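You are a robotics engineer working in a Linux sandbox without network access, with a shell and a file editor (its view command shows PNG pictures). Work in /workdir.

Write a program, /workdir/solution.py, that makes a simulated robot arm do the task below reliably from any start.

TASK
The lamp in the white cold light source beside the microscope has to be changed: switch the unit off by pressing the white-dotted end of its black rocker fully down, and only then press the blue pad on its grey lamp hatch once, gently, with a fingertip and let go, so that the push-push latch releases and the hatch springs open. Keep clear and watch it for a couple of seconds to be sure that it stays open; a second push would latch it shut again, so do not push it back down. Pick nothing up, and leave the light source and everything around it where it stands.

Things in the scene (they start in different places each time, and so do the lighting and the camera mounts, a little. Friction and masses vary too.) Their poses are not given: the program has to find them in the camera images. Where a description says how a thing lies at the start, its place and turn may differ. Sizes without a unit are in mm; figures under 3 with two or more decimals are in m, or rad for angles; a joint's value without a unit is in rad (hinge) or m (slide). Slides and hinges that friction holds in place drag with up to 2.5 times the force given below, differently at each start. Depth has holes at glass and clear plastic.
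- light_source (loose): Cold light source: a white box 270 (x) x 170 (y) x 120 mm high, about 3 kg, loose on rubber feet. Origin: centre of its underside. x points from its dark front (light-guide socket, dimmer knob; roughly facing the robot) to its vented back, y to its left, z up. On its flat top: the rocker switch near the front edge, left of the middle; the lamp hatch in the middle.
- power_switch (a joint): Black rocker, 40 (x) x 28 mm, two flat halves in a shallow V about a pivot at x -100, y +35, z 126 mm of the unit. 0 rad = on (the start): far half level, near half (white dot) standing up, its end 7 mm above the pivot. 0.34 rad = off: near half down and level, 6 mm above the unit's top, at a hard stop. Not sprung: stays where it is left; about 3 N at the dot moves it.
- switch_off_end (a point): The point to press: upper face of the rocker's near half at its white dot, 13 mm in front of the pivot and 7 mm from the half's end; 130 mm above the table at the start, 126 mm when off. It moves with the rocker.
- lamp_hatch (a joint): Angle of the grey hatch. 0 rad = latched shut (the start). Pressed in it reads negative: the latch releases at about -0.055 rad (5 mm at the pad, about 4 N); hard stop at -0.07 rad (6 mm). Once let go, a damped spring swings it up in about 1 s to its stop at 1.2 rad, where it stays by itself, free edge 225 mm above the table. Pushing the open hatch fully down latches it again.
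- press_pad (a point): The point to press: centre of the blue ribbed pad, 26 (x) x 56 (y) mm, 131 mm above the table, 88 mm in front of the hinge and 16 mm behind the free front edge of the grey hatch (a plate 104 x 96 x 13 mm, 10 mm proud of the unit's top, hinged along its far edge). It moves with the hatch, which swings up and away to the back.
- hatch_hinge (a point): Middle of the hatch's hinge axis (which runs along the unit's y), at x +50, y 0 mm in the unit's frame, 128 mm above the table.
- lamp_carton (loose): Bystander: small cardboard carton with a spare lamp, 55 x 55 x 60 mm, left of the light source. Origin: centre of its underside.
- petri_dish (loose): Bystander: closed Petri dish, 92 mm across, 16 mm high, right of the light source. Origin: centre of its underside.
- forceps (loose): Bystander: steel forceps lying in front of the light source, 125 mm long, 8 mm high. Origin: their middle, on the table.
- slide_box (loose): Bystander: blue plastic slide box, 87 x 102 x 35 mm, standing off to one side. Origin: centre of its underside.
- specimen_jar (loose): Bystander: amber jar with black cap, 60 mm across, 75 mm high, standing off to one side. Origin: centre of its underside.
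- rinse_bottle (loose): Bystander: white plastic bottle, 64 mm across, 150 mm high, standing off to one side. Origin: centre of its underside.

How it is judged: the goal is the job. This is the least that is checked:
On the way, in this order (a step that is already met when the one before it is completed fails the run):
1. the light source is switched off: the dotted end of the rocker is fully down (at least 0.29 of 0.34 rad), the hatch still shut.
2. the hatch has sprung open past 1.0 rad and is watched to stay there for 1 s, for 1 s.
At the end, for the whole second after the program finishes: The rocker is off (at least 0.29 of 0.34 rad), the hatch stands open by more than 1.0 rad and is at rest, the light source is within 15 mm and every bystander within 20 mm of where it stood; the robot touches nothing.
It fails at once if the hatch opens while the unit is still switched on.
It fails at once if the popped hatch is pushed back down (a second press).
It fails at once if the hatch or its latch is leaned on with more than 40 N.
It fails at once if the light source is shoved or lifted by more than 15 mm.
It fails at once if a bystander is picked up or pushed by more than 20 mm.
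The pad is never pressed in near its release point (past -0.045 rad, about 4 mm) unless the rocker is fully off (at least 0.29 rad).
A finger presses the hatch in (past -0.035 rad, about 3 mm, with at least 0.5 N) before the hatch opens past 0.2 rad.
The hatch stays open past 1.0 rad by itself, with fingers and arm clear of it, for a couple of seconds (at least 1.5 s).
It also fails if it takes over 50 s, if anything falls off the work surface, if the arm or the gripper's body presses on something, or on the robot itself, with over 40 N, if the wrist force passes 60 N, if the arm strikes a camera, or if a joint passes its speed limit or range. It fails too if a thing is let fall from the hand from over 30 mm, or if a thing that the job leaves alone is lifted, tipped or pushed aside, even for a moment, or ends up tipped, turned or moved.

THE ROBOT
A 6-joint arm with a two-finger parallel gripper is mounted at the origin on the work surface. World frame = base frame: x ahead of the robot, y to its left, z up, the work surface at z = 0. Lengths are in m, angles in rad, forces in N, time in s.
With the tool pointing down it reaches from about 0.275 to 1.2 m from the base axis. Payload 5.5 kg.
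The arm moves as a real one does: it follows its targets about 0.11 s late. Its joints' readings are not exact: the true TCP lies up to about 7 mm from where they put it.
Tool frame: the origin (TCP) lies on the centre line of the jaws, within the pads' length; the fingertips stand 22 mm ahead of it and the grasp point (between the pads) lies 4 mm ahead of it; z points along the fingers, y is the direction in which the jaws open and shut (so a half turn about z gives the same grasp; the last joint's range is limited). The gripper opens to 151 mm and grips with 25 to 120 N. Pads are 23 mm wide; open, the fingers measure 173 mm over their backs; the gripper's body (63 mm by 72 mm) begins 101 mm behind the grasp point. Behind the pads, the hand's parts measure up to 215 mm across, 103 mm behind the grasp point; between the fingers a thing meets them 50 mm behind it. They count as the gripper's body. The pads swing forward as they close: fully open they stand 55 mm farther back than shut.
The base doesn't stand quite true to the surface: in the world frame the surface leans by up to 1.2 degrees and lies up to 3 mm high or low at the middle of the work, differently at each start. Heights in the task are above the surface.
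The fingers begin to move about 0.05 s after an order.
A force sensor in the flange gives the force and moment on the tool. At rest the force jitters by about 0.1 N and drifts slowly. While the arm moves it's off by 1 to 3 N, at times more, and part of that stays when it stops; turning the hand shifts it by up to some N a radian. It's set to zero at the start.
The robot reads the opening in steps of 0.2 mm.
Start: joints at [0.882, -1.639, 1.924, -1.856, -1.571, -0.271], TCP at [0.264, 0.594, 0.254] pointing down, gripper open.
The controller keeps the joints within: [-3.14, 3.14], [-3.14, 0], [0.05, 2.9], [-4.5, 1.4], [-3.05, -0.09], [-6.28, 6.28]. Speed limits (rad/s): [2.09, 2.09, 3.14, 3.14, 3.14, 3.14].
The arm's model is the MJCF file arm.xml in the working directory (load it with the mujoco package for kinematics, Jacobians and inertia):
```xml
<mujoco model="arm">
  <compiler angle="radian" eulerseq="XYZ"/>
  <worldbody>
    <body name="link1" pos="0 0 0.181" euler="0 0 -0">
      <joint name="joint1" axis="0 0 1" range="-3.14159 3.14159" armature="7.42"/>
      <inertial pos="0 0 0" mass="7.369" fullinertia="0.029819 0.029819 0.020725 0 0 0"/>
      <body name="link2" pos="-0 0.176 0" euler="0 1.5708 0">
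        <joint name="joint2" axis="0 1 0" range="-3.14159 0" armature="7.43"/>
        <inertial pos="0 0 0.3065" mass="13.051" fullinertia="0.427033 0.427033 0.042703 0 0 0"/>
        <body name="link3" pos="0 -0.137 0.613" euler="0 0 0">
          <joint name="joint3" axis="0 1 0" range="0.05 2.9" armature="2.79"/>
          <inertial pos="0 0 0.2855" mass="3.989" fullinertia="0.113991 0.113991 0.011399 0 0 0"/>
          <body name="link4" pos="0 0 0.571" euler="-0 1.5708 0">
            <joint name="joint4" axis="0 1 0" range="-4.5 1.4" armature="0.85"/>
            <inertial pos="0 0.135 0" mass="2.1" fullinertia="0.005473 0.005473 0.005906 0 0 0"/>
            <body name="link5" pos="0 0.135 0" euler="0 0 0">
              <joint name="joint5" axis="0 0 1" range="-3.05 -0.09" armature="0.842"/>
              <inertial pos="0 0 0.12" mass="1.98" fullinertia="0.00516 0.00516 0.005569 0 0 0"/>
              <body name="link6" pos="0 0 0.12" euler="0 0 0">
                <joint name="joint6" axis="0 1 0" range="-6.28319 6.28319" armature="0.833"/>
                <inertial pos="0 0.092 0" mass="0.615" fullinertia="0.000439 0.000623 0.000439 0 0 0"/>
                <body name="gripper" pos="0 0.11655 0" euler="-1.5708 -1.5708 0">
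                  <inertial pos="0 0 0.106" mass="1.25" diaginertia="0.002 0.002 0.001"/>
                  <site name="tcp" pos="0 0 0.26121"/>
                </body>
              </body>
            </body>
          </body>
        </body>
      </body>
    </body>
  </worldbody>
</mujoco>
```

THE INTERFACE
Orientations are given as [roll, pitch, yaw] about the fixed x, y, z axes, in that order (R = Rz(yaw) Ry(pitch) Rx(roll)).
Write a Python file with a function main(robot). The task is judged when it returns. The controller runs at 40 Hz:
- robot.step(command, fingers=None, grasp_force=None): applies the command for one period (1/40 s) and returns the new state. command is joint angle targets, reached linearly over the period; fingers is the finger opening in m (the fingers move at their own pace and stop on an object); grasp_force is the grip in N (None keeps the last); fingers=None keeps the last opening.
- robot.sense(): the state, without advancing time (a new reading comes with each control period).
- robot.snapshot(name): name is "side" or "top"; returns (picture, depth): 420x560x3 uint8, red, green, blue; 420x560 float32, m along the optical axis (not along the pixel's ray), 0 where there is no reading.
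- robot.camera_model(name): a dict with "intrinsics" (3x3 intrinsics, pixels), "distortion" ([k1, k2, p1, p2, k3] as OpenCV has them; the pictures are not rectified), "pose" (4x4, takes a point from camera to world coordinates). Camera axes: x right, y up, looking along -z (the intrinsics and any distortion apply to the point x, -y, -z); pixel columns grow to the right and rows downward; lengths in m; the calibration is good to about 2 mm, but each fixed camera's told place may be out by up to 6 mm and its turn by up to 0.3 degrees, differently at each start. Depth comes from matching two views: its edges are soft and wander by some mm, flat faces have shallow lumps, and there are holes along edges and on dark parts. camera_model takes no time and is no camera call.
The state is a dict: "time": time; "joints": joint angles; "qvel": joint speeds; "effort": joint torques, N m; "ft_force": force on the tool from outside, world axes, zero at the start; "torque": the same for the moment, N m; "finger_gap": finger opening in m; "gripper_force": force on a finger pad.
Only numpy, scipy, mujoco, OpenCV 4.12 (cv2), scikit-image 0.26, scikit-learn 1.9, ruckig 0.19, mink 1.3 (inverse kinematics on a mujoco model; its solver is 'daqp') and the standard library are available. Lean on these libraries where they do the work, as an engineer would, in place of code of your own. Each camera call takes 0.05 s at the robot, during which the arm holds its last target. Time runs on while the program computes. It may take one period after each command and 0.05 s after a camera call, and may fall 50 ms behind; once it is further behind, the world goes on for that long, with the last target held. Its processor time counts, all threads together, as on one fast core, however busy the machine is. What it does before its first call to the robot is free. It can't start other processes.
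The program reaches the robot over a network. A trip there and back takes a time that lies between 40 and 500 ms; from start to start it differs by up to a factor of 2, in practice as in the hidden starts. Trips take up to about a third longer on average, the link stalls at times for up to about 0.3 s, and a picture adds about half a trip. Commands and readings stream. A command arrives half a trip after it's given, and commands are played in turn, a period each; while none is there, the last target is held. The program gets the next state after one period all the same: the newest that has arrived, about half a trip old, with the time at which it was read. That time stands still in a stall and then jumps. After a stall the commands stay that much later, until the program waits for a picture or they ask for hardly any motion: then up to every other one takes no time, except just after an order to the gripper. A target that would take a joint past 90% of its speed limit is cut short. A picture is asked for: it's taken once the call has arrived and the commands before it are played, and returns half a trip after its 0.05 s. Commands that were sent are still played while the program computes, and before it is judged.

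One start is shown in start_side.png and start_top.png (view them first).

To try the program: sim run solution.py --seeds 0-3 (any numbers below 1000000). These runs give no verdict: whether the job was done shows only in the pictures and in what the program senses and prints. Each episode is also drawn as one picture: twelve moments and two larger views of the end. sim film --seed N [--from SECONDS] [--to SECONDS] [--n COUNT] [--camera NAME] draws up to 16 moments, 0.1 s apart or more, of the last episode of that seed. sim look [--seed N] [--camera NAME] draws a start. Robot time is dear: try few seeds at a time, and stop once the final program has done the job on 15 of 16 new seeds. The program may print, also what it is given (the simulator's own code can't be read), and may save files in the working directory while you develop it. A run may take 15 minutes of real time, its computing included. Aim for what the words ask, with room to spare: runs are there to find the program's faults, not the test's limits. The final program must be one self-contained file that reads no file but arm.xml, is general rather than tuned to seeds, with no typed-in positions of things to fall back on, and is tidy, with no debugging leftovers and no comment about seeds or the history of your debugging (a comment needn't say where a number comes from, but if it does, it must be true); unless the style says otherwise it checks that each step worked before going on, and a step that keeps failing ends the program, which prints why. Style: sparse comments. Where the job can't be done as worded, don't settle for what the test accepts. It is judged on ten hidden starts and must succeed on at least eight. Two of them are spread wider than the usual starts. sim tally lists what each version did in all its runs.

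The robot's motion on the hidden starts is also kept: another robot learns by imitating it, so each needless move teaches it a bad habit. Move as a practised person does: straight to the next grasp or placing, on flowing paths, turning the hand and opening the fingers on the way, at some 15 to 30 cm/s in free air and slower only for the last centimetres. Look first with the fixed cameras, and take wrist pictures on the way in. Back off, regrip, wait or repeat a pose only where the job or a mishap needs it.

View /workdir/start_side.png

View /workdir/start_top.png

```bash
cd /workdir; ls -la; cat arm.xml | head -5; sim --help; sim run --help; sim look --help; sim film --help; nproc
```

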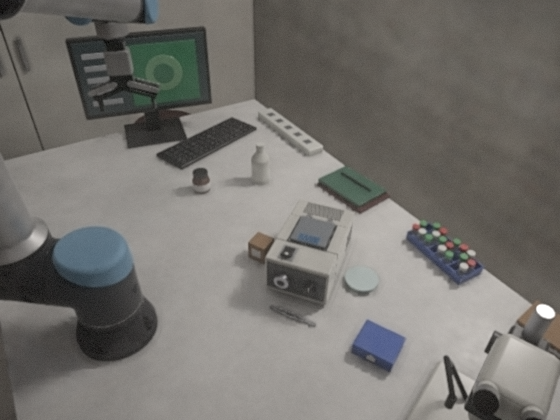

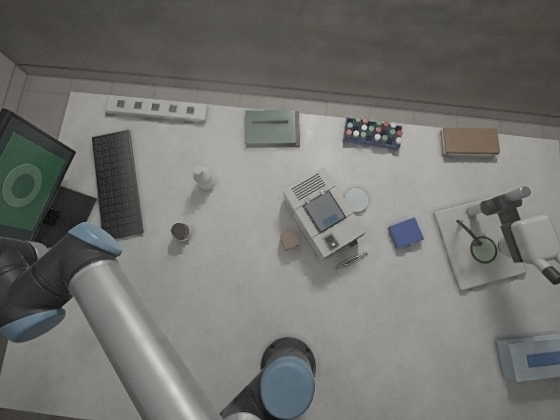

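```text
total 596
drwxr-xr-x  3 agent agent   4096 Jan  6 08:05 .
drwxr-xr-x 23 root  root    4096 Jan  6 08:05 ..
-rw-r--r--  1 agent agent   1917 Jan  1  1970 arm.xml
drwxr-xr-x  2 agent agent   4096 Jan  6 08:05 pics
-rw-r--r--  1 agent agent 305259 Jan  1  1970 start_side.png
-rw-r--r--  1 agent agent 284848 Jan  1  1970 start_top.png
<mujoco model="arm">
  <compiler angle="radian" eulerseq="XYZ"/>
  <worldbody>
    <body name="link1" pos="0 0 0.181" euler="0 0 -0">
      <joint name="joint1" axis="0 0 1" range="-3.14159 3.14159" armature="7.42"/>
usage: sim [-h] {run,look,film,tally} ...

positional arguments:
  {run,look,film,tally}

options:
  -h, --help            show this help message and exit
usage: sim run [-h] [--seeds SEEDS] [--film] program

positional arguments:
  program

options:
  -h, --help     show this help message and exit
  --seeds SEEDS
  --film
usage: sim look [-h] [--seed SEED] [--camera CAMERA]

options:
  -h, --help       show this help message and exit
  --seed SEED
  --camera CAMERA
usage: sim film [-h] [--seed SEED] [--from START] [--to STOP] [--n N]
                [--camera CAMERA]

options:
  -h, --help       show this help message and exit
  --seed SEED
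  --from START
  --to STOP
  --n N
  --camera CAMERA
4
```

```bash
cd /workdir; mkdir -p data; cat > grab.py <<'E'
import numpy as np, pickle, time, os
def main(robot):
    d={}
    s=robot.sense(); print(s)
    for n in ("top","side"):
        d[n]=[robot.snapshot(n) for _ in range(2)]; d[n+"_m"]=robot.camera_model(n)
        print(n, d[n+"_m"], robot.sense()["time"])
    k=len(os.listdir("data"))
    pickle.dump(d,open(f"data/g{k}.pkl","wb"))
E
sim run grab.py --seeds 0-5; ls data pics; sim tally
```

```text
seed 0: ran (1.91 s)
  peaks (forces smoothed over 0.04 s; joint_speed as a share of its limit): {'wrist_N': 0.04, 'joint_speed': 0.0}
  printed:
    {'time': 0.0, 'joints': array([ 0.88198905, -1.63870578,  1.9242208 , -1.85629601, -1.57080083,
           -0.27102831]), 'qvel': array([ 0.00074526, -0.00046865, -0.00121125, -0.00046046, -0.00103487,
            0.00015017]), 'effort': array([-2.37831684e-03, -4.10171102e+01, -4.69789764e+01, -4.50024012e+00,
           -4.05206756e-02,  1.39901376e-02]), 'ft_force': array([0., 0., 0.]), 'torque': array([-2.97137958e-05, -4.18082600e-04,  2.52902513e-04]), 'gripper_force': 0.0, 'finger_gap': 0.150844}
    top {'intrinsics': array([[337.87281591,   0.        , 283.69708576],
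           [  0.        , 337.87281591, 211.54273261],
           [  0.        ,   0.        ,   1.        ]]), 'distortion': array([-0.022911,  0.      ,  0.      ,  0.      ,  0.      ]), 'pose': array([[-0.02575964,  0.97843297, -0.2049521 ,  0.28792229],
           [-0.99957989, -0.02793473, -0.00772589,  0.03176058],
           [-0.01328455,  0.20466699,  0.97874151,  1.22168893],
           [ 0.        ,  0.        ,  0.        ,  1.        ]])} 0.275
    side {'intrinsics': array([[445.38591234,   0.        , 283.47189592],
           [  0.        , 445.38591234, 211.03882103],
           [  0.        ,   0.        ,   1.        ]]), 'distortion': array([-0.03064826,  0.        ,  0.        ,  0.        ,  0.        ]), 'pose': array([[ 8.31016713e-01,  3.38299263e-01, -4.41548222e-01,
            -4.92281174e-02],
           [-5.56247418e-01,  5.05146009e-01, -6.59860833e-01,
            -8.13671324e-01],
           [-1.84111704e-04,  7.93965439e-01,  6.07962868e-01,
             8.89897940e-01],
           [ 0.00000000e+00,  0.00000000e+00,  0.00000000e+00,
             1.00000000e+00]])} 0.575
seed 1: ran (1.92 s)
  peaks (forces smoothed over 0.04 s; joint_speed as a share of its limit): {'wrist_N': 0.03, 'joint_speed': 0.0}
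  printed:
    {'time': 0.0, 'joints': array([ 0.88200233, -1.63869377,  1.92420235, -1.85630907, -1.57079719,
           -0.27099331]), 'qvel': array([-9.43311873e-05,  4.23706038e-04, -1.20348616e-03, -2.08645649e-04,
            1.77746894e-03,  8.00783854e-04]), 'effort': array([-8.63649544e-01, -3.94214235e+01, -4.72688682e+01, -4.55837475e+00,
           -1.69609079e-02,  3.25932040e-02]), 'ft_force': array([0., 0., 0.]), 'torque': array([0.00484582, 0.00323036, 0.00182596]), 'gripper_force': 0.0, 'finger_gap': 0.150844}
    top {'intrinsics': array([[337.87281591,   0.        , 283.69708576],
           [  0.        , 337.87281591, 211.54273261],
           [  0.        ,   0.        ,   1.        ]]), 'distortion': array([-0.022911,  0.      ,  0.      ,  0.      ,  0.      ]), 'pose': array([[-4.04549413e-02,  9.79586375e-01, -1.96910973e-01,
             2.90572051e-01],
           [-9.99151570e-01, -4.11822621e-02,  4.01375559e-04,
             5.72951261e-02],
           [-7.71605727e-03,  1.96760145e-01,  9.80421291e-01,
             1.24390893e+00],
           [ 0.00000000e+00,  0.00000000e+00,  0.00000000e+00,
             1.00000000e+00]])} 0.275
    side {'intrinsics': array([[445.38591234,   0.        , 283.47189592],
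           [  0.        , 445.38591234, 211.03882103],
           [  0.        ,   0.        ,   1.        ]]), 'distortion': array([-0.03064826,  0.        ,  0.        ,  0.        ,  0.        ]), 'pose': array([[ 0.81767614,  0.38533737, -0.42769246, -0.03479287],
           [-0.57464139,  0.50176031, -0.64654765, -0.78838041],
           [-0.03453987,  0.77443638,  0.63170824,  0.92105549],
           [ 0.        ,  0.        ,  0.        ,  1.        ]])} 0.5917
seed 2: ran (1.95 s)
  peaks (forces smoothed over 0.04 s; joint_speed as a share of its limit): {'wrist_N': 0.03, 'joint_speed': 0.0}
  printed:
    {'time': 0.0, 'joints': array([ 0.88202011, -1.63869331,  1.92421086, -1.85629713, -1.57081148,
           -0.27098282]), 'qvel': array([-0.00052327, -0.00060333,  0.00092809,  0.00045712,  0.0008568 ,
           -0.00071991]), 'effort': array([ 2.00695585e-01, -4.14740345e+01, -4.69029074e+01, -4.48702681e+00,
           -3.38853425e-02, -2.52401896e-02]), 'ft_force': array([0., 0., 0.]), 'torque': array([-7.43887592e-05,  7.03991060e-04,  5.30875049e-04]), 'gripper_force': 0.0, 'finger_gap': 0.150844}
    top {'intrinsics': array([[337.87281591,   0.        , 283.69708576],
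           [  0.        , 337.87281591, 211.54273261],
           [  0.        ,   0.        ,   1.        ]]), 'distortion': array([-0.022911,  0.      ,  0.      ,  0.      ,  0.      ]), 'pose': array([[-0.10610495,  0.97147656, -0.21207316,  0.27704395],
           [-0.99428559, -0.10617516,  0.01109025,  0.05561556],
           [-0.01174299,  0.21203801,  0.97719086,  1.24419368],
           [ 0.        ,  0.        ,  0.        ,  1.        ]])} 0.2917
    side {'intrinsics': array([[445.38591234,   0.        , 283.47189592],
           [  0.        , 445.38591234, 211.03882103],
           [  0.        ,   0.        ,   1.        ]]), 'distortion': array([-0.03064826,  0.        ,  0.        ,  0.        ,  0.        ]), 'pose': array([[ 0.81859364,  0.35515792, -0.45140592, -0.05694724],
           [-0.57435536,  0.51232869, -0.63846318, -0.79829426],
           [ 0.00451295,  0.7819093 ,  0.62337587,  0.91846045],
           [ 0.        ,  0.        ,  0.        ,  1.        ]])} 0.6167
seed 3: ran (1.79 s)
  peaks (forces smoothed over 0.04 s; joint_speed as a share of its limit): {'wrist_N': 0.03, 'joint_speed': 0.0}
  printed:
    {'time': 0.0, 'joints': array([ 0.88200724, -1.63869564,  1.92419747, -1.85629861, -1.57077936,
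           -0.27100033]), 'qvel': array([-0.00053402,  0.00067213,  0.00037093,  0.00029875,  0.00028941,
           -0.00097235]), 'effort': array([ 1.03380993e+00, -4.18693657e+01, -4.68394626e+01, -4.43373413e+00,
            3.83742483e-02, -5.00275700e-03]), 'ft_force': array([0., 0., 0.]), 'torque': array([-0.00381484,  0.00059751,  0.00290815]), 'gripper_force': 0.0, 'finger_gap': 0.150844}
    top {'intrinsics': array([[337.87281591,   0.        , 283.69708576],
           [  0.        , 337.87281591, 211.54273261],
           [  0.        ,   0.        ,   1.        ]]), 'distortion': array([-0.022911,  0.      ,  0.      ,  0.      ,  0.      ]), 'pose': array([[ 0.02322798,  0.97985829, -0.19833859,  0.26978163],
           [-0.99966539,  0.02050586, -0.0157678 ,  0.04893482],
           [-0.01138311,  0.19863848,  0.98000672,  1.23939553],
           [ 0.        ,  0.        ,  0.        ,  1.        ]])} 0.225
    side {'intrinsics': array([[445.38591234,   0.        , 283.47189592],
           [  0.        , 445.38591234, 211.03882103],
           [  0.        ,   0.        ,   1.        ]]), 'distortion': array([-0.03064826,  0.        ,  0.        ,  0.        ,  0.        ]), 'pose': array([[ 0.81991244,  0.33022103, -0.46765122, -0.08761491],
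           [-0.5719913 ,  0.50658049, -0.64513732, -0.78496989],
           [ 0.02386507,  0.79644854,  0.6042352 ,  0.87836056],
           [ 0.        ,  0.        ,  0.        ,  1.        ]])} 0.4667
seed 4: ran (1.81 s)
  peaks (forces smoothed over 0.04 s; joint_speed as a share of its limit): {'wrist_N': 0.03, 'joint_speed': 0.0}
  printed:
    {'time': 0.0, 'joints': array([ 0.88200546, -1.63869314,  1.92420726, -1.85628813, -1.57079431,
           -0.27100113]), 'qvel': array([-1.23427107e-04,  3.42642120e-04, -1.02401964e-03, -1.07238379e-04,
           -1.33839108e-03,  5.60217024e-05]), 'effort': array([-6.22995996e-01, -3.95835883e+01, -4.72794516e+01, -4.54680542e+00,
           -6.73433003e-02, -1.91486551e-02]), 'ft_force': array([0., 0., 0.]), 'torque': array([ 0.00067672, -0.0012657 ,  0.00592284]), 'gripper_force': 0.0, 'finger_gap': 0.150844}
    top {'intrinsics': array([[337.87281591,   0.        , 283.69708576],
           [  0.        , 337.87281591, 211.54273261],
           [  0.        ,   0.        ,   1.        ]]), 'distortion': array([-0.022911,  0.      ,  0.      ,  0.      ,  0.      ]), 'pose': array([[ 0.08820961,  0.97532174, -0.20240198,  0.28570403],
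           [-0.99608239,  0.08764068, -0.0117893 ,  0.04722962],
           [ 0.00624029,  0.20264898,  0.97923156,  1.24934045],
           [ 0.        ,  0.        ,  0.        ,  1.        ]])} 0.225
    side {'intrinsics': array([[445.38591234,   0.        , 283.47189592],
           [  0.        , 445.38591234, 211.03882103],
           [  0.        ,   0.        ,   1.        ]]), 'distortion': array([-0.03064826,  0.        ,  0.        ,  0.        ,  0.        ]), 'pose': array([[ 0.84945541,  0.34183105, -0.40196647, -0.02337159],
           [-0.52758922,  0.53770926, -0.65766129, -0.81323738],
           [-0.00866796,  0.77072711,  0.63710642,  0.93800075],
           [ 0.        ,  0.        ,  0.        ,  1.        ]])} 0.4833
seed 5: ran (1.82 s)
  peaks (forces smoothed over 0.04 s; joint_speed as a share of its limit): {'wrist_N': 0.04, 'joint_speed': 0.0}
  printed:
    {'time': 0.0, 'joints': array([ 0.88200833, -1.6387072 ,  1.92420355, -1.85631879, -1.57079193,
           -0.27101797]), 'qvel': array([ 3.07180946e-04,  1.57004717e-03, -2.02867040e-04, -1.31802069e-03,
            1.21727775e-03, -2.81253990e-05]), 'effort': array([-4.92103926e-03, -4.15691199e+01, -4.69433735e+01, -4.45645158e+00,
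           -9.06582018e-02,  1.62823709e-02]), 'ft_force': array([0., 0., 0.]), 'torque': array([-0.00570009, -0.00200478, -0.0004863 ]), 'gripper_force': 0.0, 'finger_gap': 0.150844}
    top {'intrinsics': array([[337.87281591,   0.        , 283.69708576],
           [  0.        , 337.87281591, 211.54273261],
           [  0.        ,   0.        ,   1.        ]]), 'distortion': array([-0.022911,  0.      ,  0.      ,  0.      ,  0.      ]), 'pose': array([[-0.10864803,  0.97353881, -0.20104175,  0.28040277],
           [-0.99388227, -0.11041817,  0.00242227,  0.04662365],
           [-0.01984048,  0.200075  ,  0.97957968,  1.23050405],
           [ 0.        ,  0.        ,  0.        ,  1.        ]])} 0.2333
    side {'intrinsics': array([[445.38591234,   0.        , 283.47189592],
           [  0.        , 445.38591234, 211.03882103],
           [  0.        ,   0.        ,   1.        ]]), 'distortion': array([-0.03064826,  0.        ,  0.        ,  0.        ,  0.        ]), 'pose': array([[ 0.81378852,  0.36952829, -0.44854998, -0.06660618],
           [-0.5802856 ,  0.47431414, -0.66203831, -0.80831016],
           [-0.03188828,  0.79904627,  0.60042335,  0.90115687],
           [ 0.        ,  0.        ,  0.        ,  1.        ]])} 0.4917
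6 run
data:
g0.pkl
g1.pkl
g2.pkl
g3.pkl
g4.pkl
g5.pkl

pics:
version 1, grab.py: 6 runs, on seeds 0-5; peak wrist force 0 N, highest fall 0 mm, largest shift of a thing to be left alone 0 mm
The program as it stands hasn't run.
```

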